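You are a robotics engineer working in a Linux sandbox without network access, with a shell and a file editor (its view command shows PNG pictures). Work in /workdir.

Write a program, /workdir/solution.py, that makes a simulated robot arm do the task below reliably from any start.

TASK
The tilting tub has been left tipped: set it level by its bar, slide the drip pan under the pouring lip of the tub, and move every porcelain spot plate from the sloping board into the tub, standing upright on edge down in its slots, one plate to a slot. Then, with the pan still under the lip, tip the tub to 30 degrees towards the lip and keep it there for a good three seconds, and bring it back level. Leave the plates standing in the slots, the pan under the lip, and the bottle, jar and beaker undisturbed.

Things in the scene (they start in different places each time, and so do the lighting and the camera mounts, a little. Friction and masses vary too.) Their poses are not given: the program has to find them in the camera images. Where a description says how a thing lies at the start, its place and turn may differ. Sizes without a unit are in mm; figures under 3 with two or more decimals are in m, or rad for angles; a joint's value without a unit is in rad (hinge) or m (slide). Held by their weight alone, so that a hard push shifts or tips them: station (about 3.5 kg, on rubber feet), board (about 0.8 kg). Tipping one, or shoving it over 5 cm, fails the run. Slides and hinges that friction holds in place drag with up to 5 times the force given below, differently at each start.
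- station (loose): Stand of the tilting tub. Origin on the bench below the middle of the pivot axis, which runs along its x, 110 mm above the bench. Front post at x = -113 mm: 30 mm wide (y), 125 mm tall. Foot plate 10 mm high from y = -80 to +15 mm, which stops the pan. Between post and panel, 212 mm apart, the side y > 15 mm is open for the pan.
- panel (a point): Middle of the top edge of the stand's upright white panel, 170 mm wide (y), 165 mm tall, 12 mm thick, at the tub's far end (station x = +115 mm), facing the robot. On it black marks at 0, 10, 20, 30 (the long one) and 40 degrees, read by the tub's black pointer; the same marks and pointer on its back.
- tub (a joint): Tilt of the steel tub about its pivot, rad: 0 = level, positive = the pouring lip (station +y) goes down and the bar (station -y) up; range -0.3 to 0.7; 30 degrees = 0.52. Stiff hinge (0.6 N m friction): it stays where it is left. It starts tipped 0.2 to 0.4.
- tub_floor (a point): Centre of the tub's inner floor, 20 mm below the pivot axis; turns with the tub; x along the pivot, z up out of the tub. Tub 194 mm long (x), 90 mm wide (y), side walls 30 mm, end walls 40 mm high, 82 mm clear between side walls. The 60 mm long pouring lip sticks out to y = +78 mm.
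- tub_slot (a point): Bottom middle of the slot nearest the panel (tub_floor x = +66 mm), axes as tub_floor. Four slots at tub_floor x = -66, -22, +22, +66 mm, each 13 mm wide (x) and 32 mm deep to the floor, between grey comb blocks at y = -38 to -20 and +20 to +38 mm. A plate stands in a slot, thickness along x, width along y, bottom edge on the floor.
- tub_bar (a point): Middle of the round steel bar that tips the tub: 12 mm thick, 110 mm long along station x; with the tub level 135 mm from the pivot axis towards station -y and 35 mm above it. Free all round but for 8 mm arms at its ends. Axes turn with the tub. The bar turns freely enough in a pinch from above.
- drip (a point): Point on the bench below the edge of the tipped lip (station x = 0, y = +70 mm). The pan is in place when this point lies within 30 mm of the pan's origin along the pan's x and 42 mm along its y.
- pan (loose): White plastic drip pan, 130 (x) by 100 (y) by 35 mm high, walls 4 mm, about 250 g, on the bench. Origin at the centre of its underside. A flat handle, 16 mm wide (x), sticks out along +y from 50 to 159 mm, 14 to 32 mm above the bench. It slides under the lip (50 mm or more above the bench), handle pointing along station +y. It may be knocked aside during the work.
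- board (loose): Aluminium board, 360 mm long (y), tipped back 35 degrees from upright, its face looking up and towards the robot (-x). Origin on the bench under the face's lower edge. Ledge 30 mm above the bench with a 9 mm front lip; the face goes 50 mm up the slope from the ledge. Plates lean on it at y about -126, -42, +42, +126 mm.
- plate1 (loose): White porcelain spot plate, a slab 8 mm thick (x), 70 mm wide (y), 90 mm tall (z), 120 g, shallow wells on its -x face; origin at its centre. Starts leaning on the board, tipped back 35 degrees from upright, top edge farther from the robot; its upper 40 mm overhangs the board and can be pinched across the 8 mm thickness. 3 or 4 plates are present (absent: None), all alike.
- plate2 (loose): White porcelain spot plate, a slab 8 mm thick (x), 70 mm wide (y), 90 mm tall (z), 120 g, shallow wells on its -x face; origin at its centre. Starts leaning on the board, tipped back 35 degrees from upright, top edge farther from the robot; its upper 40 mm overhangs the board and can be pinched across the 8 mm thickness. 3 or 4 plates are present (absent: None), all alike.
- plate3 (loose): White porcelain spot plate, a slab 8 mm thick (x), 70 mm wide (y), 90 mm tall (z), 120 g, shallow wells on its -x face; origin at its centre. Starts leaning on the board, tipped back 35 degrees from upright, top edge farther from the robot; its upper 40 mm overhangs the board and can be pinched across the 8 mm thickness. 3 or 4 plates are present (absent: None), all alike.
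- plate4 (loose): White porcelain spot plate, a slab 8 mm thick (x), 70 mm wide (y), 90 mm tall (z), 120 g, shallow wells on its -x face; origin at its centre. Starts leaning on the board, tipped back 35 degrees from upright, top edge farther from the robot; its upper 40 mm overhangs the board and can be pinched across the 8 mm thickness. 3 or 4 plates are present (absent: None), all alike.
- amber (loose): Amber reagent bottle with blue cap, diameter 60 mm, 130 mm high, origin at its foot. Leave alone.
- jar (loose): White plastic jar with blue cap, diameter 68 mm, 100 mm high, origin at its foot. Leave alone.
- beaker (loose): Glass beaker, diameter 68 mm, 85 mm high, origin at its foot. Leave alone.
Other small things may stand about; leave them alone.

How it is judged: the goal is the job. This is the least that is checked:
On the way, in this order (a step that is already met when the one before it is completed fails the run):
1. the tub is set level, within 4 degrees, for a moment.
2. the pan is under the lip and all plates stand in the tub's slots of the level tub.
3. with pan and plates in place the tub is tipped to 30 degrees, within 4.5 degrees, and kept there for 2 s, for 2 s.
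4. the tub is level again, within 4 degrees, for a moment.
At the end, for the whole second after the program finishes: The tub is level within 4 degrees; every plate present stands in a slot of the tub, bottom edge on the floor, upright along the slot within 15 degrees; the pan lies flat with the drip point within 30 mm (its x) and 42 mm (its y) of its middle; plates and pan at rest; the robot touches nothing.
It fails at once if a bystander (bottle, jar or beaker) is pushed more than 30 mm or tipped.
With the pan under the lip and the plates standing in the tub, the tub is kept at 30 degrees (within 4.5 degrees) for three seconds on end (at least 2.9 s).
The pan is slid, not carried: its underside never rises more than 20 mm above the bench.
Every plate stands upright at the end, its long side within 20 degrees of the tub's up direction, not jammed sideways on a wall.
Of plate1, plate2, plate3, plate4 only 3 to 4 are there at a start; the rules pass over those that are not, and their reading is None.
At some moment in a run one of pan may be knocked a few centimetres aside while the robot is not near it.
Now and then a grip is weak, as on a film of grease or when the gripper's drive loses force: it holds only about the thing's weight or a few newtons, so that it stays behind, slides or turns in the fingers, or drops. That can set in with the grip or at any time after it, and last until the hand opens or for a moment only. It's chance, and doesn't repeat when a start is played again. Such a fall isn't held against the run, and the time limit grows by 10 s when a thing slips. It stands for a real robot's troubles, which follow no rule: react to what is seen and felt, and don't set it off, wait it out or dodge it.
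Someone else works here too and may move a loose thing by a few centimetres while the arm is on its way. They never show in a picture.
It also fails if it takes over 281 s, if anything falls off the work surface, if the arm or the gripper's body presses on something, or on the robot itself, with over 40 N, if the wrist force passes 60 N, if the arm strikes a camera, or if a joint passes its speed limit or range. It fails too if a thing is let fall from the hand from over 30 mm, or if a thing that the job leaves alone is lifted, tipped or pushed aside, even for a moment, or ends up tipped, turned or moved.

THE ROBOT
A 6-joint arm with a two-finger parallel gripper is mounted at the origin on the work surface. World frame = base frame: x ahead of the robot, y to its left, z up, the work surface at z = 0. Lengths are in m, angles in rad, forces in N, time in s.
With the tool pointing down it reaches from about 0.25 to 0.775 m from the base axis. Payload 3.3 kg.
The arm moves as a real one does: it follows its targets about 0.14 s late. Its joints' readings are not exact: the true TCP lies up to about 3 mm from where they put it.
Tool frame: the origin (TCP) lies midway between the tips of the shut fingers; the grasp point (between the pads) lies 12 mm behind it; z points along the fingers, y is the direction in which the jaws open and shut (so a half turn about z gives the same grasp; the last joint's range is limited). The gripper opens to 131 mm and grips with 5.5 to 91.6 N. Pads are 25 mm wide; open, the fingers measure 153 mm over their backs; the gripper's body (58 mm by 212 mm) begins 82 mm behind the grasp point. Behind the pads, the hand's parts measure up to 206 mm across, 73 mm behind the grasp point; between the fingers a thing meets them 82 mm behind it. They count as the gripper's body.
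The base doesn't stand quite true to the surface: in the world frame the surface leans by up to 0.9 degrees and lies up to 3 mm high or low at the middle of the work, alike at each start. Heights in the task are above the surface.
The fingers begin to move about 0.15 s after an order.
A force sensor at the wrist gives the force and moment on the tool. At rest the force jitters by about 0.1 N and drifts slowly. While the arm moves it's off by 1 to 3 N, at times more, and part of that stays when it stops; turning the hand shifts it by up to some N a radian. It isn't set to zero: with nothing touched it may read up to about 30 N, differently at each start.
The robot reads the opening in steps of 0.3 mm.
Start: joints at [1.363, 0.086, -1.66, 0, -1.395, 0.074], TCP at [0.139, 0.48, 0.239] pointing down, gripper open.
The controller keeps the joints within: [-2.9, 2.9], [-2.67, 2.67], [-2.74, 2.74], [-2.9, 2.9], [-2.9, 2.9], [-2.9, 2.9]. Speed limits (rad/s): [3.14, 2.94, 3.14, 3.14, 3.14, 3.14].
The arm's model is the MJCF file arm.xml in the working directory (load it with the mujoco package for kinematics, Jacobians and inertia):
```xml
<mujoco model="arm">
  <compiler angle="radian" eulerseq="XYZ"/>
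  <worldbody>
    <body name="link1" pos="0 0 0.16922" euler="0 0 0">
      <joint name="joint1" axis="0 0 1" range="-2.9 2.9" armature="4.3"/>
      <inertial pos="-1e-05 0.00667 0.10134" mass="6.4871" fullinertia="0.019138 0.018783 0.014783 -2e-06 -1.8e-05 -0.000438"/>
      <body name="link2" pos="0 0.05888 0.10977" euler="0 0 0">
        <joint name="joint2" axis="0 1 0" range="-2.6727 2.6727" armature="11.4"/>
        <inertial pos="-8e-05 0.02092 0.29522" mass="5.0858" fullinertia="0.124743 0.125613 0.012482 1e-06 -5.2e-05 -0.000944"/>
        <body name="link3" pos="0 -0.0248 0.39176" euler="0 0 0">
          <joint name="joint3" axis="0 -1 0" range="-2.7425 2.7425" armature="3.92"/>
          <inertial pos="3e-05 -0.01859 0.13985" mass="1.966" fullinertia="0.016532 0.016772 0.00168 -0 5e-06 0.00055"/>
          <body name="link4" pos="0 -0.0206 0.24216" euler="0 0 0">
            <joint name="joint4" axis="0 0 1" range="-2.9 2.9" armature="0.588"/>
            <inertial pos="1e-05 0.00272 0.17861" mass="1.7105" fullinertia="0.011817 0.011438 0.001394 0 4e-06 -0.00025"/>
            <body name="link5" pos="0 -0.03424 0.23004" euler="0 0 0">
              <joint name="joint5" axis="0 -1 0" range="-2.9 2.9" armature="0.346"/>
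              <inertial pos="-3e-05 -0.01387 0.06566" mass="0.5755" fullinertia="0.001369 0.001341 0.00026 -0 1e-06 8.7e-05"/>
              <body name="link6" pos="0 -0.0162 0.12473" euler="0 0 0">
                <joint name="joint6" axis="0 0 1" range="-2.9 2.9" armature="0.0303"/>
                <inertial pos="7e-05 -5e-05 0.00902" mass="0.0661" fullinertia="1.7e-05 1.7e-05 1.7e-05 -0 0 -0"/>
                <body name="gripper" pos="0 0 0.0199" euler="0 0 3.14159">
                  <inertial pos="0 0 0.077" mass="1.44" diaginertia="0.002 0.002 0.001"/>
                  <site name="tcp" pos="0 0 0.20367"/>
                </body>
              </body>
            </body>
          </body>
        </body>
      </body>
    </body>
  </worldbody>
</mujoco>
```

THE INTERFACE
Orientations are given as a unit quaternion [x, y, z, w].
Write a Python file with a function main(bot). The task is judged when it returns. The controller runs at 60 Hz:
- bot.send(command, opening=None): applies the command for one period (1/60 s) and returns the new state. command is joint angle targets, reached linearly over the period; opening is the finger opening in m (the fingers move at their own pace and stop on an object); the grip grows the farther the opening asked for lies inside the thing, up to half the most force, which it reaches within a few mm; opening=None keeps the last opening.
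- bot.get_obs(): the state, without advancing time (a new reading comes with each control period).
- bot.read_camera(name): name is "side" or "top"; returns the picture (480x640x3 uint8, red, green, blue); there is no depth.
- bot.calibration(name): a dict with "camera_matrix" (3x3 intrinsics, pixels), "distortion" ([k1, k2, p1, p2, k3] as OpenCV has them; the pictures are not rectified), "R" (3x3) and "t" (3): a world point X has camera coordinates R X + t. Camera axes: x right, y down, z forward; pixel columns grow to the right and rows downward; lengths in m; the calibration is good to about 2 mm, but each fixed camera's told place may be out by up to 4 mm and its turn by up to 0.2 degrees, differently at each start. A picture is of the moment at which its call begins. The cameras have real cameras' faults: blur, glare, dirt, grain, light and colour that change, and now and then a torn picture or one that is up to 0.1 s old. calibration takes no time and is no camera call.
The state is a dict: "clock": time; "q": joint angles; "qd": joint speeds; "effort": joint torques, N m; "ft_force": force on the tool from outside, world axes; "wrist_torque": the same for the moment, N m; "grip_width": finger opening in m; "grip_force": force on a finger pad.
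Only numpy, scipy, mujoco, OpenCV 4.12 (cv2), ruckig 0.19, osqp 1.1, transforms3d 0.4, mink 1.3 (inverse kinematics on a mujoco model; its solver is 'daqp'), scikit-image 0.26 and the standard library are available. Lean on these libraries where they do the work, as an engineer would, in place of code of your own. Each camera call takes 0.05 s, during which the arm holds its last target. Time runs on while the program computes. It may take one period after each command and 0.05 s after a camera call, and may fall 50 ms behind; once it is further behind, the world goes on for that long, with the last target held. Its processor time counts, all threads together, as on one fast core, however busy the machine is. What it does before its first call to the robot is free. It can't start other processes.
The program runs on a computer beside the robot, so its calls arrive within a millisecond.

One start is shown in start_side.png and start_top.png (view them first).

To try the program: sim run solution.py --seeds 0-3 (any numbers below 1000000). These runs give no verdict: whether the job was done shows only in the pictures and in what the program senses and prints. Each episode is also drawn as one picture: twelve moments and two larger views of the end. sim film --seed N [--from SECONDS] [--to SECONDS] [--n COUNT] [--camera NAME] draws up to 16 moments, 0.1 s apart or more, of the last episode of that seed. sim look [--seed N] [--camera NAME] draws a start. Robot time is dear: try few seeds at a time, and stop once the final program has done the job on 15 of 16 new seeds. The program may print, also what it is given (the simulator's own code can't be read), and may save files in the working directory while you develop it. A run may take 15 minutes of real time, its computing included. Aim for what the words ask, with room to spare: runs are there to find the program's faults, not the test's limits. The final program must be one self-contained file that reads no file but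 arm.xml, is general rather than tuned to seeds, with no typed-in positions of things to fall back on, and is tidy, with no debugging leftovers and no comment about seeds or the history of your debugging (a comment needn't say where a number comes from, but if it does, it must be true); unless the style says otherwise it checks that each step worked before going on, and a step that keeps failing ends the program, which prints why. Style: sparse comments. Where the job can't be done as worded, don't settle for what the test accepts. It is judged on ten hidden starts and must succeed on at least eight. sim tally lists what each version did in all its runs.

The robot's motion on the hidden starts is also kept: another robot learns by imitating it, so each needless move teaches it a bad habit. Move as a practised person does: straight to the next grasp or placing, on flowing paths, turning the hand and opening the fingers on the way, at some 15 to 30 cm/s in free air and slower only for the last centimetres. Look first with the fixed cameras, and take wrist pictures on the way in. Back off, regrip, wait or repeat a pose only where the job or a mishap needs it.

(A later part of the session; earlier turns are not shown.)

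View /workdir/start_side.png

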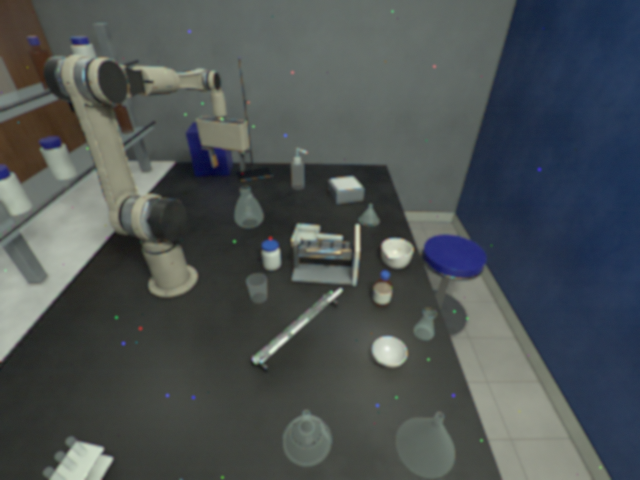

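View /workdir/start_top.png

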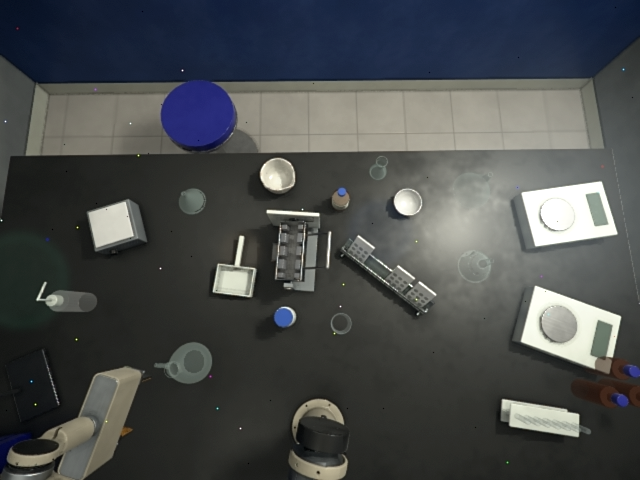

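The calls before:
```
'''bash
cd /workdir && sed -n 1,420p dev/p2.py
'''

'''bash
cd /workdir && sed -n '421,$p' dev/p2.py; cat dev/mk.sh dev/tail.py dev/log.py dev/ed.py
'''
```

```text


def bottles(view):
    """The feet of the blue-capped jar and bottle."""
    red, _, blue = cv2.blur(view.picture, (3, 3)).astype(np.float32).transpose(2, 0, 1)
    blueness = (blue - red) / (blue + 30)
    u, v = view.camera.project([(x, y, 0) for x, y in workspace()]).astype(int).T
    blueness -= np.median(blueness[v, u])
    _, _, stats, centres = cv2.connectedComponentsWithStats((blueness > 0.17).astype(np.uint8))
    feet = [view.camera.unproject(c, 0.1)[:2] for c, s in zip(centres, stats) if 50 < s[cv2.CC_STAT_AREA] < 800]
    return [p for p in feet if p[0] > 0.15 and np.hypot(*p) < 0.85]


def beaker(view):
    """The foot of the glass beaker, in a list that is empty if its rim doesn't show."""
    rim = outline((1, *[(34 * np.cos(a), 34 * np.sin(a), 85) for a in np.linspace(0, 2 * np.pi, 33)]))
    inner = outline((1, *[(29 * np.cos(a), -29 * np.sin(a), 85) for a in np.linspace(0, 2 * np.pi, 33)]))
    score, foot = view.search(lambda v: placed(shift(*v), np.vstack([rim, inner])), np.array(workspace()), 0.11)[0]
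    return [foot] if score > 0.25 else []


# ---------------------------------------------------------------- paths

def grid(*axes):
    return np.array(list(itertools.product(*axes)), float)


FINGERS = grid((-.012, .012), (-.02, 0, .02), (0, -.02, -.04, -.065))
PALM = grid((-.029, .029), np.linspace(-.106, .106, 9), (-.085, -.13, -.18))
HAND = np.vstack([FINGERS, PALM])
PLATE_POINTS = grid((-.004, .004), (-.035, 0, .035), (-.045, -.02, .01, .045))
PAN_POINTS = np.vstack([grid(np.linspace(-.065, .065, 7), (-.05, .05), (.005,)),
                        grid((-.065, .065), (-.025, 0, .025), (.005,)), grid((0,), (.08, .12, .16), (.02,))])
DOWN = pose(R=np.array([[0., 1, 0], [1, 0, 0], [0, 0, -1]]))  # pointing down, jaws along x
ACROSS = turn(Z, -np.pi / 2) @ DOWN  # pointing down, jaws along y


def block(T, *ranges):
    lo, hi = np.array(ranges).T * MM
    return inv(T @ pose((lo + hi) / 2)), (hi - lo) / 2


def column(foot, radius, height):
    return [block(shift(*foot) @ turn(Z, a), (-radius, radius), (-0.41 * radius, 0.41 * radius), (0, height))
            for a in np.arange(4) * np.pi / 4]


def clearance(path, points, blocks):
    """At each pose of the path, the least distance from the points it carries to the blocks."""
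    path = np.asarray(path)
    p = points @ path[:, :3, :3].transpose(0, 2, 1) + path[:, None, :3, 3]
    least = np.full(len(path), np.inf)
    for T, half in blocks:
        d = np.maximum(np.abs(apply(T, p)) - half, 0)
        least = np.minimum(least, (d * d).sum(2).min(1))
    return np.sqrt(least)


def ease(s, begin, end):
    u = np.clip((s - begin) / (end - begin), 0, 1)
    return u * u * (3 - 2 * u)


def bezier(s, *points):
    return np.array([(1 - s) ** 3, 3 * s * (1 - s) ** 2, 3 * s * s * (1 - s), s ** 3]).T @ np.array(points)


def line(A, B, about=(0, 0, 0)):
    """Poses from A to B, the point `about` of the hand going straight."""
    a, b, w = apply(A, about), apply(B, about), rotvec(B[:3, :3] @ A[:3, :3].T)
    n = 2 + int(np.linalg.norm(b - a) / 0.005 + np.linalg.norm(w) / 0.05)
    return [pose(a + s * (b - a), rot(w, s) @ A[:3, :3]) @ pose(-np.array(about)) for s in np.linspace(0, 1, n)[1:]]


def azimuth(T):
    return np.arctan2(T[1, 3], T[0, 3])


def twist(T):
    """Roughly the last joint's angle with the hand at T."""
    return wrap(azimuth(T) - np.arctan2(T[1, 1], T[0, 1]) - np.pi / 2)


def arch(A, B, points, blocks):
    """The lowest smooth path from A to B that keeps the carried points clear."""
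    spin = azimuth(B) - azimuth(A) - twist(B) + twist(A)
    a, b, w = A[:3, 3], B[:3, 3], rotvec(rot(Z, -spin) @ B[:3, :3] @ A[:3, :3].T)
    span = np.linalg.norm((b - a)[:2])
    s = np.linspace(0, 1, 30)
    path = np.array([pose(R=rot(Z, spin * u) @ rot(w, u) @ A[:3, :3]) for u in ease(s, 0.1, 0.9)])
    lowest = (points @ path[:, 2, :3].T).min(0)
    for top in max(a[2], b[2]) + np.arange(0, 0.2, 0.025) + 0.08 * span:
        path[:, :3, 3] = p = bezier(s, a, np.r_[a[:2], top], np.r_[b[:2], top], b)
        gap = clearance(path, points, blocks)
        from_a, from_b = (np.linalg.norm((p - end)[:, :2], axis=1) for end in (a, b))
        wanted = np.minimum(0.025, np.minimum(0.7 * gap[0] + 0.15 * from_a, 0.7 * gap[-1] + 0.15 * from_b))
        over_glassware = (p[:, 2] + lowest > 0.115) | (np.minimum(from_a, from_b) < 0.05)
        if np.all(gap >= wanted) and over_glassware.all():
            break
    return path[1:]


# ---------------------------------------------------------------- the arm

class Arm:
    """Follows paths through a smoothing filter, so that one move flows into the next."""
    SMOOTHING = np.hanning(20)[1:-1] / np.hanning(20).sum()
    BALL = np.vstack([grid(*[(-.6, .6)] * 3), np.eye(3) * 1.05, np.eye(3) * -1.05])

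    def __init__(self, bot):
        self.bot = bot
        self.model = mujoco.MjModel.from_xml_path('arm.xml')
        self.data = mujoco.MjData(self.model)
        self.state = bot.get_obs()
        self.q = self.state['q'].copy()
        self.opening = self.state['grip_width']
        self.speed = 0.
        self.queue = collections.deque([self.q] * len(self.SMOOTHING), len(self.SMOOTHING))
        self.history = collections.deque([self.state], 24)
        self.zero = self.wrench(1)
        self.weakest = np.inf  # the least grip force since the last pinch
        self.watchers = []

    def forward(self, q):
        self.data.qpos[:] = q
        mujoco.mj_kinematics(self.model, self.data)
        return inv(BENCH) @ pose(self.data.site_xpos[0], self.data.site_xmat[0].reshape(3, 3))

    def inverse(self, T, q):
        goal, q, J = BENCH @ T, q.copy(), np.zeros((6, 6))
        for _ in range(30):
            now = BENCH @ self.forward(q)
            error = np.r_[goal[:3, 3] - now[:3, 3], rotvec(goal[:3, :3] @ now[:3, :3].T)]
            if np.abs(error).max() < 1e-5:
                break
            mujoco.mj_comPos(self.model, self.data)
            mujoco.mj_jacSite(self.model, self.data, J[:3], J[3:], 0)
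            q += np.clip(J.T @ np.linalg.solve(J @ J.T + 1e-5 * np.eye(6), error), -.3, .3)
        if np.abs(error).max() > 1e-3 or np.any(np.abs(q) > self.model.jnt_range[:, 1] - 0.03):
            raise Mishap('the pose is out of reach')
        return q

    @staticmethod
    def stretch(T):
        """The distance from shoulder to wrist: 0.864 m with a straight elbow."""
        return np.linalg.norm(apply(BENCH @ T, (0, 0, -0.3483)) - (0, 0, 0.279))

    @property
    def aim(self):
        return self.forward(self.q)

    @property
    def here(self):
        return self.forward(self.state['q'])

    @property
    def width(self):
        return self.state['grip_width']

    def wrench(self, n):
        return np.median([np.r_[s['ft_force'], s['wrist_torque']] for s in list(self.history)[-n:]], 0)

    def tare(self):
        self.zero = self.wrench(24)

    @property
    def force(self):
        return (self.wrench(2) - self.zero)[:3] @ BENCH[:3, :3]

    def support(self, z):
        """The point at height z where the force that is felt from below acts."""
        force, moment = (self.wrench(2) - self.zero).reshape(2, 3) @ BENCH[:3, :3]
        sensor = apply(self.here, (0, 0, -0.2037))
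        drop = z - sensor[2]
        return sensor + np.r_[(np.array([-moment[1], moment[0]]) + drop * force[:2]) / max(force[2], 1), drop]

    def hulls(self):
        """Convex sets of points that enclose the arm, now and a moment ago."""
        sets = []
        for state in (self.state, self.history[-min(7, len(self.history))]):
            hand = self.forward(state['q'])
            link = [inv(BENCH) @ pose(p, R.reshape(3, 3)) for p, R in zip(self.data.xpos, self.data.xmat)]
            capsules = ((2, (0, .02, 0), (0, .02, .39), .06), (3, (0, -.03, 0), (0, .1, 0), .062),
                        (3, (0, -.02, 0), (0, -.02, .25), .052), (4, (0, .01, 0), (0, .01, .23), .036),
                        (5, (0, -.02, 0), (0, .085, 0), .048), (5, (0, -.016, 0), (0, -.016, .15), .038))
            sets.append([apply(link[i], np.vstack([a + r * self.BALL, b + r * self.BALL])) for i, a, b, r in capsules]
                        + [apply(hand, grid((-.034, .034), (-.11, .11), (-.088, -.2))),
                           apply(hand, grid((-.014, .014), np.array((-1, 1)) * (self.width / 2 + .014), (0, -.09)))])
        return [np.vstack(pair) for pair in zip(*sets)]

    @contextlib.contextmanager
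    def watching(self, check):
        self.watchers.append(check)
        try:
            yield
        finally:
            self.watchers.remove(check)

    def feeling(self, limit):
        """Within this block, a sudden force over the limit stops the arm and raises Contact."""
        def check():
            self.tare()
            if np.linalg.norm(self.state['ft_force'] - self.zero[:3]) > limit:
                self.halt()
                raise Contact('the hand met something')
        return self.watching(check)

    def touch(self, limit, *moves):
        """Make the moves (pose, speed, end speed) until something is felt, even a soft push from below."""
        def soft():
            force = (self.wrench(5) - self.zero)[:3]
            if force[2] > max(1.9, 1.2 * np.linalg.norm(force[:2])):
                self.halt()
                raise Contact('the hand met something')

        try:
            with self.feeling(limit), self.watching(soft):
                for move in moves:
                    self.move(*move)
                self.settle()
        except Contact:
            self.wait(0.05)

    def tick(self):
        self.queue.append(self.q)
        self.state = self.bot.send(self.SMOOTHING @ np.array(self.queue), self.opening)
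        self.history.append(self.state)
        self.weakest = min(self.weakest, self.state['grip_force'])
        for check in self.watchers:
            check()

    def wait(self, seconds):
        self.speed = 0.
        for _ in range(round(seconds / DT)):
            self.tick()

    def settle(self):
        self.wait(0.42)

    def jump(self, q):
        self.q, self.speed = q, 0.
        self.queue.extend([q] * len(self.queue))

    def halt(self):
        self.jump(self.state['q'].copy())

    def nudge(self, step):
        """One unsmoothed period of force-guided motion."""
        self.jump(self.inverse(pose(step) @ self.aim, self.q))
        self.tick()

    def follow(self, path, speed, end=0.03, acceleration=0.8, wrist=1.9):
        path = np.array([self.aim, *path])
        qs = [self.q]
        for T in path[1:]:
            qs.append(self.inverse(T, qs[-1]))
        qs = np.array(qs)
        lengths = np.linalg.norm(np.diff(path[:, :3, 3], axis=0), axis=1)
        along = np.cumsum(lengths) - lengths / 2
        speeds = np.minimum(speed, np.sqrt(np.minimum(max(self.speed, 0.02) ** 2 + 2 * acceleration * along,
                                                      end ** 2 + 2 * acceleration * (lengths.sum() - along))))
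        turning = (np.abs(np.diff(qs, axis=0)) / (1.2, 1.2, 1.4, 1.6, 1.6, wrist)).max(1)
        times = np.r_[0, np.cumsum(np.maximum(lengths / speeds, turning) + 1e-6)]
        for t in np.linspace(0, times[-1], max(1, round(times[-1] / DT)) + 1)[1:]:
            self.q = np.array([np.interp(t, times, joint) for joint in qs.T])
            self.tick()
        self.speed = min(end, speeds[-1])

    def move(self, T, speed, end=0.03, about=(0, 0, 0)):
        self.follow(line(self.aim, T, about), speed, end)

    def pinch(self, thickness, squeeze):
        """Close gently on a thing, then let the arm rest where the thing has drawn it."""
        for _ in range(90):
            self.opening = max(thickness - squeeze, self.opening - 0.04 * DT)
            self.wait(DT)
            if self.opening <= thickness - squeeze and self.history[-4]['grip_width'] - self.width < 0.0004:
                if self.state['grip_force'] > 3:
                    break
        self.halt()
        self.weakest = np.inf
        if self.state['grip_force'] < 1 or abs(self.width - thickness) > 0.0035:
            raise Mishap(f'the fingers closed to {self.width / MM:.0f} mm, not {thickness / MM:.0f} mm')

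    def holding(self, name):
        """Within this block, losing the thing in the fingers raises a Mishap."""
        def check():
            if max(s['grip_force'] for s in list(self.history)[-4:]) < 0.6 and self.width < self.opening + 0.0008:
                raise Mishap(f'the {name} slipped out of the fingers')
        return self.watching(check)

    def release(self, opening):
        self.opening, width = opening, self.width
        for _ in range(40):
            self.wait(DT)
            if self.width > min(width + 0.003, opening - 0.001):
                break


# ---------------------------------------------------------------- the job

STATION_STEPS = np.array([.0015, .0015, .012, .025])
PAN_STEPS = np.array([.0015, .0015, .015])
PAN_GOAL = np.array([0, 0.078])
# Steady differences between where things are seen and where the hand feels them.
PAN_BIAS, PLATE_BIAS, LEVEL_BIAS = 0.0007, 0.002, 0.013
HOLD = 3.4
FREE_SPEED = 0.28
GRASP_SPEED = 0.055
FULL_GRIP = 45.8
STANDING = 0.42  # edge evidence of a plate in a slot


def board_steps(board):
    return np.r_[.0015, .0015, .008, np.full(len(board) - 3, .0015)]


def bar_position(station, tilt):
    return apply(tub_pose(np.r_[station[:3], tilt]), BAR)


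def slot_pose(station, x):
    """The pose of a plate that stands in the slot at x."""
    return tub_pose(station) @ shift(x, 0, FLOOR + 0.045)


class Job:
    def __init__(self, bot):
        self.bot = bot
        self.arm = Arm(bot)
        self.cameras = {name: Camera(bot.calibration(name)) for name in ('top', 'side')}
        self.station = self.pan = self.board = None
        self.bottles = []
        self.plates = 0
        self.filled = []  # slots that hold a plate
        self.fallen, self.rest = [], FLAT  # where a plate has fallen, and how it rests
        self.beaker = []
        self.carrying = None  # the hand in the frame of the plate that it holds
        self.pinched = None  # the point by which the pan was left, until the camera has seen it
        self.last_side = None
        self.upset = self.over_slot = self.pouring = self.poured = False

    # Looking

    def look(self, name='top', pictures=1):
        hidden = self.arm.hulls()
        frames = [self.bot.read_camera(name) for _ in range(pictures)]
        return View(self.cameras[name], np.sort(frames, 0)[pictures // 2] if pictures > 1 else frames[0], hidden)

    def survey(self):
        view = self.look(pictures=3)
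        side = self.look('side')
        facing = [np.array([x, y, np.arctan2(y, x) + a]) for x, y in workspace() for a in np.arange(-.64, .65, .08)]
        score, station = find(view, station_edges, [np.r_[v, 0.3] for v in facing], 0.11)
        tilts = [np.r_[station[:3], t] for t in np.arange(0.15, 0.46, 0.05)]
        station = view.search(station_edges, tilts, 0.01)[0][1]
        self.station, match = view.fit(station_things, station, STATION_STEPS, rounds=7)
        if score < 0.3 or match < 0.4:
            raise Mishap('the station is not to be seen')
        self.last_side = side, self.station.copy()
        self.find_pan(view)
        _, board = find(view, board_edges, [np.r_[v, .126, .042, -.042, -.126] for v in facing], 0.11)
        board = np.r_[board[:3], plates_along(view, board)]
        if len(board) < 6:
            raise Mishap('fewer than three plates are to be seen')
        self.board = view.fit(board_things, board, board_steps(board))[0]
        self.bottles = bottles(view)
        self.plates = len(board) - 3
        print(self.station, self.pan, self.board, self.bottles)  # DEV

    def find_pan(self, view):
        beside = [np.r_[apply(planar(self.station), (x, y, 0))[:2], a]
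                  for x in (-.1, .1) for y in (.15, .35) for a in np.arange(0, 2 * np.pi, .12)]
        score, pan = find(view, pan_edges, beside, 0.11)
        if score < 0.3:
            raise Mishap('the pan is not to be seen')
        self.pan = self.fit_pan(view, pan)

    def fit_pan(self, view, start):
        return view.fit(pan_things, start, PAN_STEPS, self.loaded_station(self.station))[0]

    def loaded_station(self, v):
        return station_things(v) + [(BLANK, slot_pose(v, x)) for x in self.filled]

    def fit_station(self, view, start):
        return view.fit(self.loaded_station, start, STATION_STEPS, pan_things(self.pan))

    @staticmethod
    def displaced(view, edges_at, v, swing):
        """The thing's rough new pose if the picture shows that it has been moved."""
        seen = view.visible(edges_at(v)[:, :3]).mean()
        if seen < 0.2:
            return None
        staying = view.search(edges_at, [v], 0.004)[0][0]
        score, found = view.search(edges_at, around(v, np.linspace(-swing, swing, 15)), 0.06)[0]
        return found if score > 1.15 * staying + 0.02 and score > 0.3 * seen else None

    def check_station(self, view):
        found = self.displaced(view, station_edges, self.station, 0.2)
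        if found is not None:
            fitted, match = self.fit_station(view, found)
            if match > 0.5:
                self.station[:3] = fitted[:3]
                print('the station has been moved', self.station, match)  # DEV
                return True
        return False

    def check_station_from_side(self):
        """For when the arm hides the station from above."""
        earlier, station = self.last_side
        if abs(station[3] - self.station[3]) > 0.03:
            return False
        moved = self.look('side').shift_since(earlier, station_things(station), np.r_[station[:2], 0.11])
        if moved is None or np.linalg.norm(station[:2] + moved - self.station[:2]) < 0.008:
            return False
        self.station[:2] = station[:2] + moved
        print('the station has been moved (side)', self.station)  # DEV
        return True

    def check_pan(self, view):
```

```text
        found = self.displaced(view, pan_edges, self.pan, 0.5)
        if found is not None:
            self.pan, self.pinched = self.fit_pan(view, found), None
            print('the pan has been moved', self.pan, self.pan_offset())  # DEV
        return found is not None

    def check_board(self, view):
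        found = self.displaced(view, board_edges, self.board, 0.2)
        if found is not None:
            self.board = view.fit(board_things, found, board_steps(found))[0]
            print('the board has been moved', self.board)  # DEV
        return found is not None

    def measure_station(self, view):
        """Refine the station's pose if little of it is hidden, and take a tilt that is clearly seen."""
        self.check_station(view)
        if view.visible(station_edges(self.station)[:, :3]).mean() > 0.7:
            fitted, match = self.fit_station(view, self.station)
            print('  station', (fitted - self.station) * 1000, match)  # DEV
            if match > 0.5:
                self.station[:] = np.r_[fitted[:3], fitted[3] * (abs(fitted[3] - LEVEL_BIAS) > 0.04)]

    def tilt_seen(self, view):
        """The tilt that best explains the picture, the stand's pose being known; None if too much is hidden."""
        def things(tilt):
            return self.loaded_station(np.r_[self.station[:3], tilt])

        tilts = np.arange(-0.3, 0.71, 0.04)
        score, seen = view.evidence([placed(tub_pose(np.r_[self.station[:3], t]), TUB_EDGES) for t in tilts])
        starts = {round(self.station[3], 2), round(tilts[score.argmax()], 2)}
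        fits = [view.fit(things, [t], STATION_STEPS[3:], pan_things(self.pan), rounds=6) for t in starts]
        print('  tilts', starts, fits, seen.max())  # DEV
        tilt, match = max(fits, key=lambda f: f[1])
        return tilt[0] if match > 0.5 and seen.max() > 0.1 else None

    def plate_in_slot(self, view, x):
        """How well the top edge of a plate shows over a slot, and how far it is off the slot's middle."""
        def edges(v):
            return placed(shift(*v[:2]) @ slot_pose(self.station, x), TOP_EDGES)

        def things(v):
            return [(BLANK, shift(*v) @ slot_pose(self.station, x))]

        score, off = view.search(edges, [np.zeros(2)], 0.014)[0]
        others = station_things(self.station) + [(BLANK, slot_pose(self.station, k)) for k in self.filled if k != x]
        off = view.fit(things, off, np.full(2, .0015), others, rounds=2)[0]
        return score, rot(Z, -self.station[2])[:2, :2] @ off

    def slot_looks_full(self, view, x):
        """Either a plate's top edge shows there, or in glare the place is as white as the panel's top."""
        def greys(points):
            u, v = view.camera.project(points).round().astype(int).T
            return view.grey[v, u]

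        white = np.median(greys(apply(planar(self.station), grid((.115,), np.linspace(-.07, .07, 15), (.165,)))))
        tops = [apply(slot_pose(self.station, x + dx), grid((0,), np.linspace(-.026, .032, 12), (.045,)))
                for dx in np.arange(-.01, .011, .002)]
        score, off = self.plate_in_slot(view, x)
        if score > STANDING:
            return abs(off[1]) < 0.013
        return max(np.sort(greys(p))[1] for p in tops) > 0.92 * white

    def correct_camera(self, offset):
        """Shift all that is seen by offset, to agree with what the arm has felt."""
        print('  camera offset', offset * 1000) if offset.any() else 0  # DEV
        for camera in self.cameras.values():
            camera.T = camera.T @ shift(*-offset)
            camera.centre[:2] += offset
        for v in (self.station, self.last_side[1], self.pan, self.board, *self.bottles, *self.beaker, *self.fallen):
            v[:2] += offset

    def pan_in_hand(self, grasp):
        T = self.arm.here @ inv(grasp)
        return np.r_[T[:2, 3], np.arctan2(T[1, 0], T[0, 0])]

    def register_by_pan(self, view, point, bias=0.):
        """The pinch has centred this point of the pan: where it is seen gives the camera's error across the jaws."""
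        seen, match = view.fit(pan_things, view.search(pan_edges, around(self.pan, (-.05, 0, .05)), 0.05)[0][1],
                               PAN_STEPS, self.loaded_station(self.station))
        error = (apply(inv(planar(self.pan)) @ planar(seen), point) - point)[:2] - (bias, 0)
        print('  pan miss', error * 1000, seen[2] - self.pan[2], view.visible(pan_edges(self.pan)[:, :3]).mean(), match)  # DEV
        if match > 0.5 and np.all(np.abs(error) < (0.012, 0.014)) and abs(seen[2] - self.pan[2]) < 0.045:
            jaws, self.pan = planar(self.pan)[:2, 0], seen
            self.correct_camera(-error[0] * jaws)

    def register_after_slide(self, view):
        if self.pinched is not None and view.visible(pan_edges(self.pan)[:, :3]).mean() > 0.7:
            self.register_by_pan(view, self.pinched, PAN_BIAS)
            self.pinched = None

    def register_by_plate(self, view):
        """The plate last put in shows how well the hand is aimed at the slots."""
        score, off = self.plate_in_slot(view, self.filled[-1])
        print('  standing', score, off * 1000)  # DEV
        if score > STANDING and abs(off[0]) < 0.0035:
            self.correct_camera(-0.6 * off[0] * planar(self.station)[:2, 0])

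    def find_plates(self, view):
        """Account for the plates that are not in the tub: on the board, in a slot after all, or on the bench."""
        self.check_board(view)
        board = np.r_[self.board[:3], plates_along(view, self.board)]
        self.board = view.fit(board_things, board, board_steps(board))[0] if len(board) > 3 else board
        self.fallen, missing = [], self.plates - len(self.filled) - (len(board) - 3)
        if missing > 0 and self.over_slot and self.slot_looks_full(view, self.free_slot()):
            self.filled.append(self.free_slot())
        elif missing > 0:
            self.beaker = beaker(view)
            known = self.loaded_station(self.station) + board_things(self.board) + pan_things(self.pan)
            view.hide([box for shape, T in known for box in apply(T, shape.corners)])
            score, v, self.rest = fallen_plate(view)
            print('  lying', score, v, self.rest[2, 3])  # DEV
            self.fallen = [v] if score > 0.55 else []
        self.over_slot = False
        print('  board', self.board, self.fallen, self.filled)  # DEV

    def take_stock(self):
        """Move the arm out of the camera's way and find everything afresh."""
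        unloaded = len(self.filled) < self.plates
        past_board = rot(Z, azimuth(planar(self.board)) - 0.65) @ (0.4, 0, 0.25)
        past_bar = apply(planar(self.station), (-0.08, -0.31, 0.24))
        self.travel(pose(past_board if unloaded else past_bar, rot(Z, self.station[2] - 1.2)) @ DOWN, end=0.02)
        self.arm.settle()
        view = self.look(pictures=3)
        self.check_station(view)
        self.station[3] = self.tilt_seen(view) or self.station[3]
        self.measure_station(view)
        self.check_pan(view)
        if view.search(pan_edges, [self.pan], 0.004)[0][0] < 0.2:
            self.find_pan(view)
        if unloaded:
            self.find_plates(view)
        print('  stock', self.station, [int(self.slot_looks_full(view, x)) for x in SLOTS[::-1]], self.pan_offset())  # DEV

    # Moving

    def fixtures(self):
        S, T = planar(self.station), tub_pose(self.station)
        return [block(S, (109, 121), (-85, 85), (0, 165)), block(S, (-126, -103), (-15, 15), (0, 125)),
                block(S, (-123, 109), (-80, 15), (0, 10)), block(T, (-97, 97), (-45, 45), (-24, 13)),
                block(T, (-33, 33), (45, 78), (-24, -10)), block(T, (-60, 60), (-141, -45), (0, 41)),
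                *[block(shift(*foot), (-35, 35), (-35, 35), (0, 100)) for foot in self.bottles],
                *[block(slot_pose(self.station, x), (-8, 8), (-41, 41), (-45, 45)) for x in self.filled]]

    def obstacles(self):
        return self.fixtures() + [block(leaning_plate(self.board, y), (-4, 4), (-35, 35), (-45, 45))
                                  for y in self.board[3:]]

    def travel(self, T, grasp=None, end=0.07):
        points = HAND if grasp is None else np.vstack([HAND, apply(inv(grasp), PLATE_POINTS)])
        with self.arm.feeling(14):
            self.arm.follow(arch(self.arm.aim, T, points, self.obstacles()), FREE_SPEED, end)

    def approach(self, target, moved, grasp=None):
        """Go to target(), looking on the way in, and follow if the thing has been moved."""
        for _ in range(4):
            self.travel(target(), grasp)
            self.arm.wait(0.1)
            if not moved():
                return
        raise Mishap('the thing keeps moving')

    def back_off(self):
        """Let go, and draw the hand out while it straightens up."""
        arm = self.arm
        arm.wait(0.15)
        arm.release(min(0.13, max(arm.opening, arm.width + 0.012)))
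        arm.move(arm.aim @ shift(z=-0.012), 0.06, 0.06)
        T = arm.aim @ shift(z=-0.03)
        T[:3, :3] = rot(np.cross(T[:3, 2], -Z), 0.5) @ T[:3, :3]
        if np.linalg.norm((T[:3, 3] - bar_position(self.station, 0.3))[:2]) < 0.05:
            T[2, 3] = max(T[2, 3], 0.235)
        arm.move(T, 0.15, 0.15)

    def regroup(self):
        """After a mishap: put down what is held, back off and look again."""
        if self.carrying is not None and self.arm.state['grip_force'] > 1:
            self.lean_on_board()
        self.carrying = None
        self.back_off()
        self.take_stock()
        self.upset = False

    # The tub

    def press_level(self):
        """Press the bar down with the shut fingertips until it is at its level height."""
        arm = self.arm

        def tip(tilt, above=0.):
            return pose(bar_position(self.station, tilt) + (BAR_RADIUS + above) * Z, rot(Z, self.station[2])) @ DOWN

        arm.opening = 0.
        self.approach(lambda: tip(self.station[3], 0.025), self.check_station_from_side)
        arm.tare()
        pushes = []

        def note():
            pushes.append(arm.force[2])
            if np.linalg.norm(arm.force) > 35:
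                arm.halt()
                raise Contact('the bar is stuck')

        with arm.watching(note):
            arm.move(tip(self.station[3], 0.005), 0.07, 0.04)
            arm.follow([tip(t) for t in np.linspace(self.station[3], -0.012, 12)], 0.045, 0.015, 0.15)
            arm.wait(0.35)
        print('  press', np.round(pushes[::6], 1), (arm.here - tip(0))[:3, 3] * 1000)  # DEV
        if np.median(pushes[-20:-5]) < 2:
            raise Mishap('the fingers missed the bar')
        self.station[3] = 0.
        arm.move(tip(0, 0.015), 0.1, 0.1)

    def swing(self, goal):
        """Turn the tub by the pinched bar, giving way along the bar's arms. The hand's height tells the tilt."""
        arm, S, speed = self.arm, planar(self.station)[:3, :3], 0.
        sense = np.sign(goal - self.station[3])
        for _ in range(420):
            lever = S @ rot(X, -self.station[3]) @ BAR
            radial = lever / np.linalg.norm(lever)
            left, strain, z = sense * (goal - self.station[3]), arm.force @ radial, arm.here[2, 3]
            if left < 0.007:
                self.station[3] = goal
                return
            if np.linalg.norm(arm.force) > 42:
                raise Mishap('the tub is stuck')
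            wanted = np.clip(0.35 * left, 0.008, 0.055) * max(0., 1 - abs(strain) / 20)
            speed += np.clip(wanted - speed, -0.2 * DT, 0.2 * DT)
            arm.nudge((sense * speed * np.cross(radial, S[:, 0]) + 0.001 * strain * radial) * DT)
            # The bar rolls along a pad as it turns, so the hand has that much farther to go.
            self.station[3] += (arm.here[2, 3] - z) / (np.linalg.norm(lever[:2]) + BAR_RADIUS)
        raise Mishap('the tub did not follow the hand')

    def pour(self):
        for _ in range(3):
            self.swing(POUR)
            since = self.arm.state['clock']
            self.arm.wait(0.2)
            view = self.look()
            self.check_pan(view)
            if not self.pan_in_place(0.004):
                return
            tilt = self.tilt_seen(view)
            if tilt is None or abs(tilt - POUR) < 0.045:
                self.arm.wait(since + HOLD - self.arm.state['clock'])
                self.check_pan(self.look())
                self.poured = self.pan_in_place(0.004)
                return
            print('pouring: the bar has slid in the fingers')
            self.station[3] = tilt
        raise Mishap('the tub does not reach its mark')

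    def turn_tub(self, pour):
        """Pinch the bar, pour if that is asked for, and leave the tub level."""
        arm = self.arm

        def hand(above):
            return pose(bar_position(self.station, self.station[3]) + above * Z, rot(Z, self.station[2])) @ ACROSS

        def moved():
            self.check_pan(self.look())
            return self.check_station_from_side()

        arm.opening = 0.036
        self.approach(lambda: hand(0.02), moved)
        if pour and not self.pan_in_place(0.008):
            return
        with arm.feeling(7):
            arm.move(hand(-0.016), GRASP_SPEED, 0.03)
            arm.opening = 0.026
            arm.wait(0.25)
        arm.tare()
        arm.pinch(2 * BAR_RADIUS, 0.005)
        print('  bar', arm.force, (arm.here - hand(-0.016))[:3, 3] * 1000)  # DEV
        self.pouring = pour
        with arm.holding('bar'):
            if pour:
                self.pour()
            self.pouring = False
            self.swing(0.)
            arm.wait(0.05)
        arm.release(0.036)
        arm.move(shift(z=0.03) @ arm.aim, 0.15, 0.15)

    # The pan

    def pan_offset(self):
        return np.r_[apply(inv(planar(self.station)), np.r_[self.pan[:2], 0])[:2], wrap(self.pan[2] - self.station[2])]

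    def pan_in_place(self, margin):
        x, y, yaw = self.pan_offset()
        drip = rot(Z, -yaw) @ (-x, 0.070 - y, 0)
        return abs(drip[0]) < 0.030 - margin and abs(drip[1]) < 0.042 - margin and abs(yaw) < 0.5

    def pan_route(self):
        """The shortest way to turn and slide the pan under the lip that keeps it clear."""
        start, S, blocks = self.pan_offset(), planar(self.station), self.fixtures()
        s, span = np.linspace(0, 1, 24), np.linalg.norm(start[:2] - PAN_GOAL)
        routes, tried = [], []
        for out, back, late in itertools.product((0, .04, .09), (.25 * span, .06, .1), (0, .3)):
            xy = bezier(s, start[:2], start[:2] - (0.3 * start[0], -out), PAN_GOAL + (0, back), PAN_GOAL)
            routes.append((np.linalg.norm(np.diff(xy, axis=0), axis=1).sum() + 0.01 * late,
                           np.c_[xy, start[2] * (1 - ease(s, late, 0.85))]))
        for _, route in sorted(routes, key=lambda r: r[0]):
            path = S @ np.array([planar(v) for v in route])
            gap = clearance(path, PAN_POINTS, blocks)
            wanted = np.minimum(0.02, np.minimum(gap[0] + 0.02 * s, gap[-1] + 0.03 * (1 - s)))
< truncated lines 307-363 >
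...grasp(self, plate):
        """The hand in the plate's frame, swung in the plate's plane only if the reach needs it."""
        def grasp(roll):
            return shift(z=0.027 + 0.008 * abs(roll)) @ turn(X, roll) @ shift(z=-0.012) @ DOWN

        def strain(roll):
            return max(self.arm.stretch(plate @ shift(z=0.016) @ grasp(roll)), 0.84) + 0.005 * abs(roll)

        return grasp(min(np.arange(-0.6, 0.61, 0.1), key=strain))

    def pick_plate(self):
        arm = self.arm
        grasp = None

        def plate():
            return leaning_plate(self.board, self.board[3] + PLATE_BIAS)

        def above():
            nonlocal grasp
            grasp = self.plate_grasp(plate())
            return plate() @ shift(z=0.045) @ turn(Y, -0.2) @ shift(z=0.010) @ pose(R=grasp[:3, :3])

        def moved():
            view = self.look()
            self.register_after_slide(view)
            return self.check_board(view)

        arm.opening = 0.032
        self.approach(above, moved)
        with arm.feeling(6):
            arm.move(plate() @ shift(x=-0.0015) @ grasp, 0.07, 0.03)
            arm.opening = 0.018
            arm.wait(0.3)
        view = self.look()
        self.measure_station(view)
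        self.register_after_slide(view)
        self.check_pan(view)
        if self.filled:
            self.register_by_plate(view)
        if self.station[3]:
            raise Mishap('the tub is not level')
        arm.pinch(0.008, 0.002)
        start = arm.aim @ inv(grasp)
        print('  plate', apply(inv(plate()), start[:3, 3]) * 1000, arm.state['grip_force'], arm.width, arm.force)  # DEV
        self.board, self.carrying = np.delete(self.board, 3), grasp
        with arm.holding('plate'), arm.feeling(14):
            arm.move(start @ shift(-0.001, 0, 0.016) @ grasp, 0.07, 0.07)
            arm.move(start @ shift(x=-0.006) @ turn(Y, -0.25) @ shift(z=0.045) @ grasp, 0.15, 0.15,
                     about=apply(inv(grasp), (0, 0, -0.045)))

    def insert_plate(self, x):
        """Lower the plate onto the floor of the slot at x, feeling for the way in."""
        arm, grasp = self.arm, self.carrying
        aside, shifts = np.zeros(2), [-.0035, .0035, -.007, .007, -.0105, .0105]

        def hand(height):
            return slot_pose(self.station, x) @ shift(*aside, height) @ grasp

        self.approach(lambda: hand(0.058), lambda: self.check_station(self.look()), grasp)
        self.over_slot = True
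        brisk = 0.024 if arm.weakest < 0.93 * FULL_GRIP else 0.042
        descent = [(hand(0.038), brisk, 0.022), (hand(0.026), 0.022, 0.022), (hand(0.005), brisk, 0.02)]
        for _ in range(8):
            arm.touch(5, *descent, (hand(-0.009), 0.018, 0.018))
            height = (arm.here - hand(0))[2, 3]
            point = arm.support(PIVOT_HEIGHT + (0.01 if height > 0.008 else FLOOR))
            across = (point - (arm.here @ inv(grasp))[:3, 3]) @ planar(self.station)[:3, 1]
            print('  insert', aside * 1000, height * 1000, across * 1000, arm.force)  # DEV
            # A plate that has slid in the fingers meets the floor early; one that has swung lands on a side wall.
            if height < 0.008 or (height < 0.021 and abs(across) < 0.034):
                self.correct_camera(aside[0] * planar(self.station)[:2, 0])
                return
            arm.move(hand(height + 0.006), 0.04)
            if abs(across) > (0.03 if height < 0.027 else 0.0375):
                aside[1] -= 0.005 * np.sign(across)
            elif shifts:
                aside[0] = shifts.pop(0)
            else:
                break
            arm.move(hand(height + 0.006), 0.03)
            arm.wait(0.3)
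            descent = [(hand(0.005), 0.022, 0.02)]
        arm.move(hand(0.065), 0.1, 0.1)
        self.over_slot = False
        raise Mishap('it would not go into its slot')

    def lean_on_board(self):
        """Put the plate in the hand on a free place of the board, where it settles true."""
        def room(y):
            gap = min([abs(y - other) for other in self.board[3:]], default=1.)
            hand = clearance([leaning_plate(self.board, y) @ grasp], HAND, self.fixtures())[0]
            return min(gap - 0.075, hand, 0.04) - 0.01 * abs(y) - (self.arm.stretch(place(y, 0.036)) > 0.85)

        def place(y, up, out=0.001):
            return leaning_plate(self.board, y) @ shift(-out, 0, up) @ grasp

        arm, grasp = self.arm, self.carrying
        y = max(np.arange(-0.13, 0.135, 0.01), key=room)
        with arm.holding('plate'):
            self.travel(leaning_plate(self.board, y) @ shift(x=-0.012) @ turn(Y, -0.2) @ shift(z=0.05) @ grasp, grasp)
            with arm.feeling(14):
                arm.move(place(y, 0.03), 0.06, 0.04)
            arm.touch(6, (place(y, 0.004), 0.035, 0.02), (place(y, -0.006), 0.02, 0.02))
        print('  seated', y, apply(inv(leaning_plate(self.board, y)), (arm.here @ inv(grasp))[:3, 3]) * 1000)  # DEV
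        self.board = np.r_[self.board[:3], sorted([*self.board[3:], y], reverse=True)]

    def free_slot(self):
        return min(x for x in SLOTS if x not in self.filled)

    def load_plate(self):
        self.pick_plate()
        self.stand_in_tub()

    def stand_in_tub(self):
        arm, x = self.arm, self.free_slot()
        with arm.holding('plate'):
            self.insert_plate(x)
        self.filled.append(x)
        self.carrying, self.over_slot, arm.opening = None, False, 0.02
        arm.wait(DT)
        self.last_side = self.look('side'), self.station.copy()
        arm.release(0.02)
        arm.move(shift(z=0.036) @ arm.aim, 0.15, 0.15)

    def room_on_bench(self, hand, width):
        """The clearance of the open hand as it comes down round a lying plate."""
        B = planar(self.board)
        blocks = [*self.obstacles(), block(B, (-16, 36), (-180, 180), (20, 75)),
                  *[block(B, (-34, 40), (y - 6, y + 6), (0, 25)) for y in (-166, 166)],
                  *[b for foot in self.beaker for b in column(foot, 34, 85)]]
        sides = np.array([-1, 1])
        points = np.vstack([grid((-.012, .012), sides * (width / 2 + .012), (0, -.015)),
                            grid((-.012, .012), sides * (width / 2 + .022), (-.03, -.05, -.07)),
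                            grid((-.02, .02), sides * (width / 2 + .045), (-.085,)), PALM - 0.009 * Z])
        return clearance([shift(z=z) @ hand for z in (0, .03, .06)], points, blocks).min()

    def roomiest(self, options):
        """Of the options (hand, width, ...), the first that has ample room, or else the one with most."""
        rooms = [min(0.01, self.room_on_bench(hand, width)) * (abs(twist(hand)) < 2.4) for hand, width, *_ in options]
        print('  rooms', np.array(rooms) * 1000)  # DEV
        return options[np.argmax(rooms)] if max(rooms) > 0.003 else None

    def lift_off_bench(self, hand, width):
        arm = self.arm
        arm.opening = width + 0.018
        self.travel(shift(z=0.06) @ hand)
        with arm.feeling(4):
            arm.move(shift(z=0.012) @ hand, GRASP_SPEED, 0.015)
            arm.move(hand, 0.012, 0.012)
            arm.settle()
        arm.pinch(width, 0.003)
        with arm.holding('plate'):
            arm.move(shift(z=0.07) @ arm.aim, 0.1, 0.1)

    def recover_standing(self, v):
        """A plate on its edge goes straight into the tub, the hand swung round if it stands sideways."""
        if self.rest is UPRIGHT:
            ways = [(UPRIGHT, shift(z=0.027) @ turn(X, roll)) for roll in (0, 0.5, -0.5)]
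        else:
            ways = [(SIDEWAYS @ turn(Z, flip), shift(0, 0.016 * side, 0.027) @ turn(X, -0.8 * side))
                    for flip, side in ((0, 1), (np.pi, -1))]
        grasps = [(rest, at @ shift(z=-0.012) @ DOWN) for rest, at in ways]
        choice = self.roomiest([(planar(v + (0, 0, a)) @ rest @ grasp, 0.008, grasp)
                                for rest, grasp in grasps for a in (0, np.pi)])
        if choice is None:
            raise Failure('there is no room to take hold of the fallen plate')
        self.lift_off_bench(*choice[:2])
        self.carrying = choice[2]
        self.stand_in_tub()

    def recover_flat(self, v):
        """A flat plate is taken by its edges and leant on the board; one that is hemmed in is first moved."""
        def slanting(end, lean):
            return planar(end) @ shift(0.017, 0, 0.0015 + 0.0125 * np.sin(lean)) @ turn(Y, lean) @ ACROSS, 0.07, end

        v[2] = self.board[2] + wrap(2 * (v[2] - self.board[2])) / 2
        choice = self.roomiest([slanting(v + (0, 0, a), lean) for a in (0, np.pi) for lean in (0.5, 0.3)])
        if choice is not None:
            hand, width, end = choice
            self.lift_off_bench(hand, width)
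            self.carrying = inv(planar(end) @ FLAT) @ hand
            self.regroup()
            return
        grasps = [(shift(x, y, 0.0015) @ turn(Z, a) @ DOWN, width) for d in (0, -.015, .015, -.028, .028)
                  for x, y, a, width in ((1.3 * d, 0, -np.pi / 2, 0.07), (0, d, 0, 0.09), (0, d, np.pi, 0.09))]
        choice = self.roomiest([(planar(v) @ grasp, width, grasp) for grasp, width in grasps])
        if choice is None:
            raise Failure('there is no room to take hold of the fallen plate')
        hand, width, grasp = choice
        spots = [np.r_[apply(planar(self.board), (x, y, 0))[:2], self.board[2]]
                 for x in (-.13, -.16) for y in (-.06, -.11, -.16, -.21)]
        spot = max(spots, key=lambda s: min(0.04, self.room_on_bench(*slanting(s, 0.5)[:2]), np.hypot(*s[:2]) - 0.28))
        arm, down = self.arm, shift(z=0.002) @ planar(spot) @ grasp
        self.lift_off_bench(hand, width)
        with arm.holding('plate'):
            self.travel(shift(z=0.04) @ down, inv(FLAT) @ grasp)
            arm.touch(4, (shift(z=0.008) @ down, GRASP_SPEED, 0.012), (down, 0.012, 0.012))
        arm.release(width + 0.018)
        arm.move(shift(z=0.03) @ arm.aim, 0.1, 0.1)
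        self.fallen = [spot]

    def recover_plate(self):
        if not self.fallen:
            raise Failure('a plate has fallen where it cannot be found')
        (self.recover_flat if self.rest is FLAT else self.recover_standing)(self.fallen.pop())

    # The whole

    def next_step(self):
        if not self.plates:
            return 'looking at the bench', self.survey
        if self.upset:
            return 'recovering', self.regroup
        loaded, tilt = len(self.filled) == self.plates, self.station[3]
        if loaded and not self.poured and self.pan_in_place(0.008) and (self.pouring or not tilt):
            return 'pouring', lambda: self.turn_tub(pour=True)
        if tilt > 0:
            return 'levelling the tub', self.press_level
        if tilt < 0:
            return 'levelling the tub', lambda: self.turn_tub(pour=False)
        if (loaded or not self.filled) and not self.pan_in_place(0.008):
            return 'sliding the pan', self.slide_pan
        if not loaded and len(self.board) > 3:
            return f'loading plate {len(self.filled) + 1}', self.load_plate
        if not loaded:
            return 'picking up a fallen plate', self.recover_plate
        return None

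    def run(self):
        tries = collections.Counter()
        while step := self.next_step():
            name, act = step
            tries[name] += 1
            if tries[name] > (12 if self.upset else 5):
                raise Failure(f'{name} keeps failing')
            try:
                act()
                if self.poured and act != self.regroup:
                    self.take_stock()
            except Mishap as mishap:
                print(f'{name}: {mishap}')
                self.upset = self.plates > 0
        view = self.look(pictures=3)
        if not all(self.slot_looks_full(view, x) for x in self.filled):
            raise Failure('a plate is no longer to be seen in its slot')
        print(f'Done: {self.plates} plates stand in the level tub, poured over the pan.')


def main(bot):
    try:
        Job(bot).run()
    except Failure as failure:
        print(f'Stopped: {failure}.')
cd /workdir; cat dev/p1.py dev/p2.py > dev/sol.py; cat dev/sol.py dev/tail.py > dev/try.py; grep -v '# DEV' dev/sol.py > solution.py


import pickle, time, traceback, builtins
np.set_printoptions(precision=3, suppress=True, linewidth=200)
_main = main; SIDE = False
class Rec:
    def __init__(s, bot): s.b = bot; s.L = []; s.I = []; s.P = []
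    def send(s, q, o=None):
        r = s.b.send(q, o); s.L.append(dict(r, cmd=np.array(q), o=o)); return r
    def get_obs(s): return s.b.get_obs()
    def calibration(s, n): return s.b.calibration(n)
    def read_camera(s, n):
        i = s.b.read_camera(n); s.I.append((len(s.L), n, i))
        if SIDE and n == 'top': s.I.append((len(s.L), 'side', s.b.read_camera('side')))
        return i
def main(bot):
    r = Rec(bot)
    global print
    def print(*a):
        t = r.L[-1]['clock'] if r.L else 0
        r.P.append((t, a)); builtins.print(f'{t:6.2f}', *a)
    try: _main(r)
    except Exception: builtins.print(traceback.format_exc())
    f = f'data/run_{time.time():.2f}.pkl'; builtins.print(f)
    pickle.dump((r.L, r.I, r.P, bot.calibration('top'), bot.calibration('side')), open(f, 'wb'))
import sys,pickle,glob,os
sys.path.insert(0,'dev')
from sol import *
np.set_printoptions(precision=2,suppress=True,linewidth=220)
def load(k):
    f=sorted(glob.glob('data/run_*'+k+'*'))[-1];return pickle.load(open(f,'rb'))
class B:
    def __init__(s,st):s.s=st
    def get_obs(s):return s.s
def view(L,I,ct,i):
    n,_,im=I[i];a=Arm(B(L[max(n-1,0)]));a.history.clear();a.history.extend(L[max(0,n-8):max(n,1)]);return View(Camera(ct),im,a.hulls())
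if __name__=='__main__':
    L,I,P,ct,cs=load(sys.argv[1]);a=Arm(B(L[0]))
    if sys.argv[2]=='im':
        T=[]
        for i in range(2,len(I)):
            if len(sys.argv)>3 and not float(sys.argv[3])<=L[max(I[i][0]-1,0)]['clock']<=float(sys.argv[4]):continue
            v=view(L,I,ct,i);im=v.picture[:,:,::-1].copy();im[cv2.morphologyEx(v.clear,cv2.MORPH_GRADIENT,np.ones((2,2)))>0]=(0,0,255)
            im=cv2.resize(im[150:370,170:490],None,fx=1.5,fy=1.5,interpolation=cv2.INTER_CUBIC);cv2.putText(im,f"{i} {L[max(I[i][0]-1,0)]['clock']:.1f}",(5,20),0,.6,(0,255,255),2);T.append(im)
        while len(T)%4:T.append(T[0]*0)
        cv2.imwrite('pics/z.png',np.vstack([np.hstack(T[i:i+4]) for i in range(0,len(T),4)]))
    else:
        for l in [l for l in L if float(sys.argv[2])<=l['clock']<=float(sys.argv[3])][::int(sys.argv[4])]:
            print(f"{l['clock']:.2f}",a.forward(l['cmd'])[:3,3]*1000,a.forward(l['q'])[:3,3]*1000,l['ft_force'],l['wrist_torque'],f"o{l['o']*1000:.1f} w{l['grip_width']*1000:.1f} g{l['grip_force']:.1f}")
class Ed:
    def __init__(s,f):s.f=f;s.s=open(f).read()
    def rep(s,a,b):
        assert a in s.s,a
        s.s=s.s.replace(a,b)
    def between(s,a,b,new):
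        i=s.s.index(a);j=s.s.index(b,i);s.s=s.s[:i]+new+s.s[j:]
    def save(s):open(s.f,'w').write(s.s)
```

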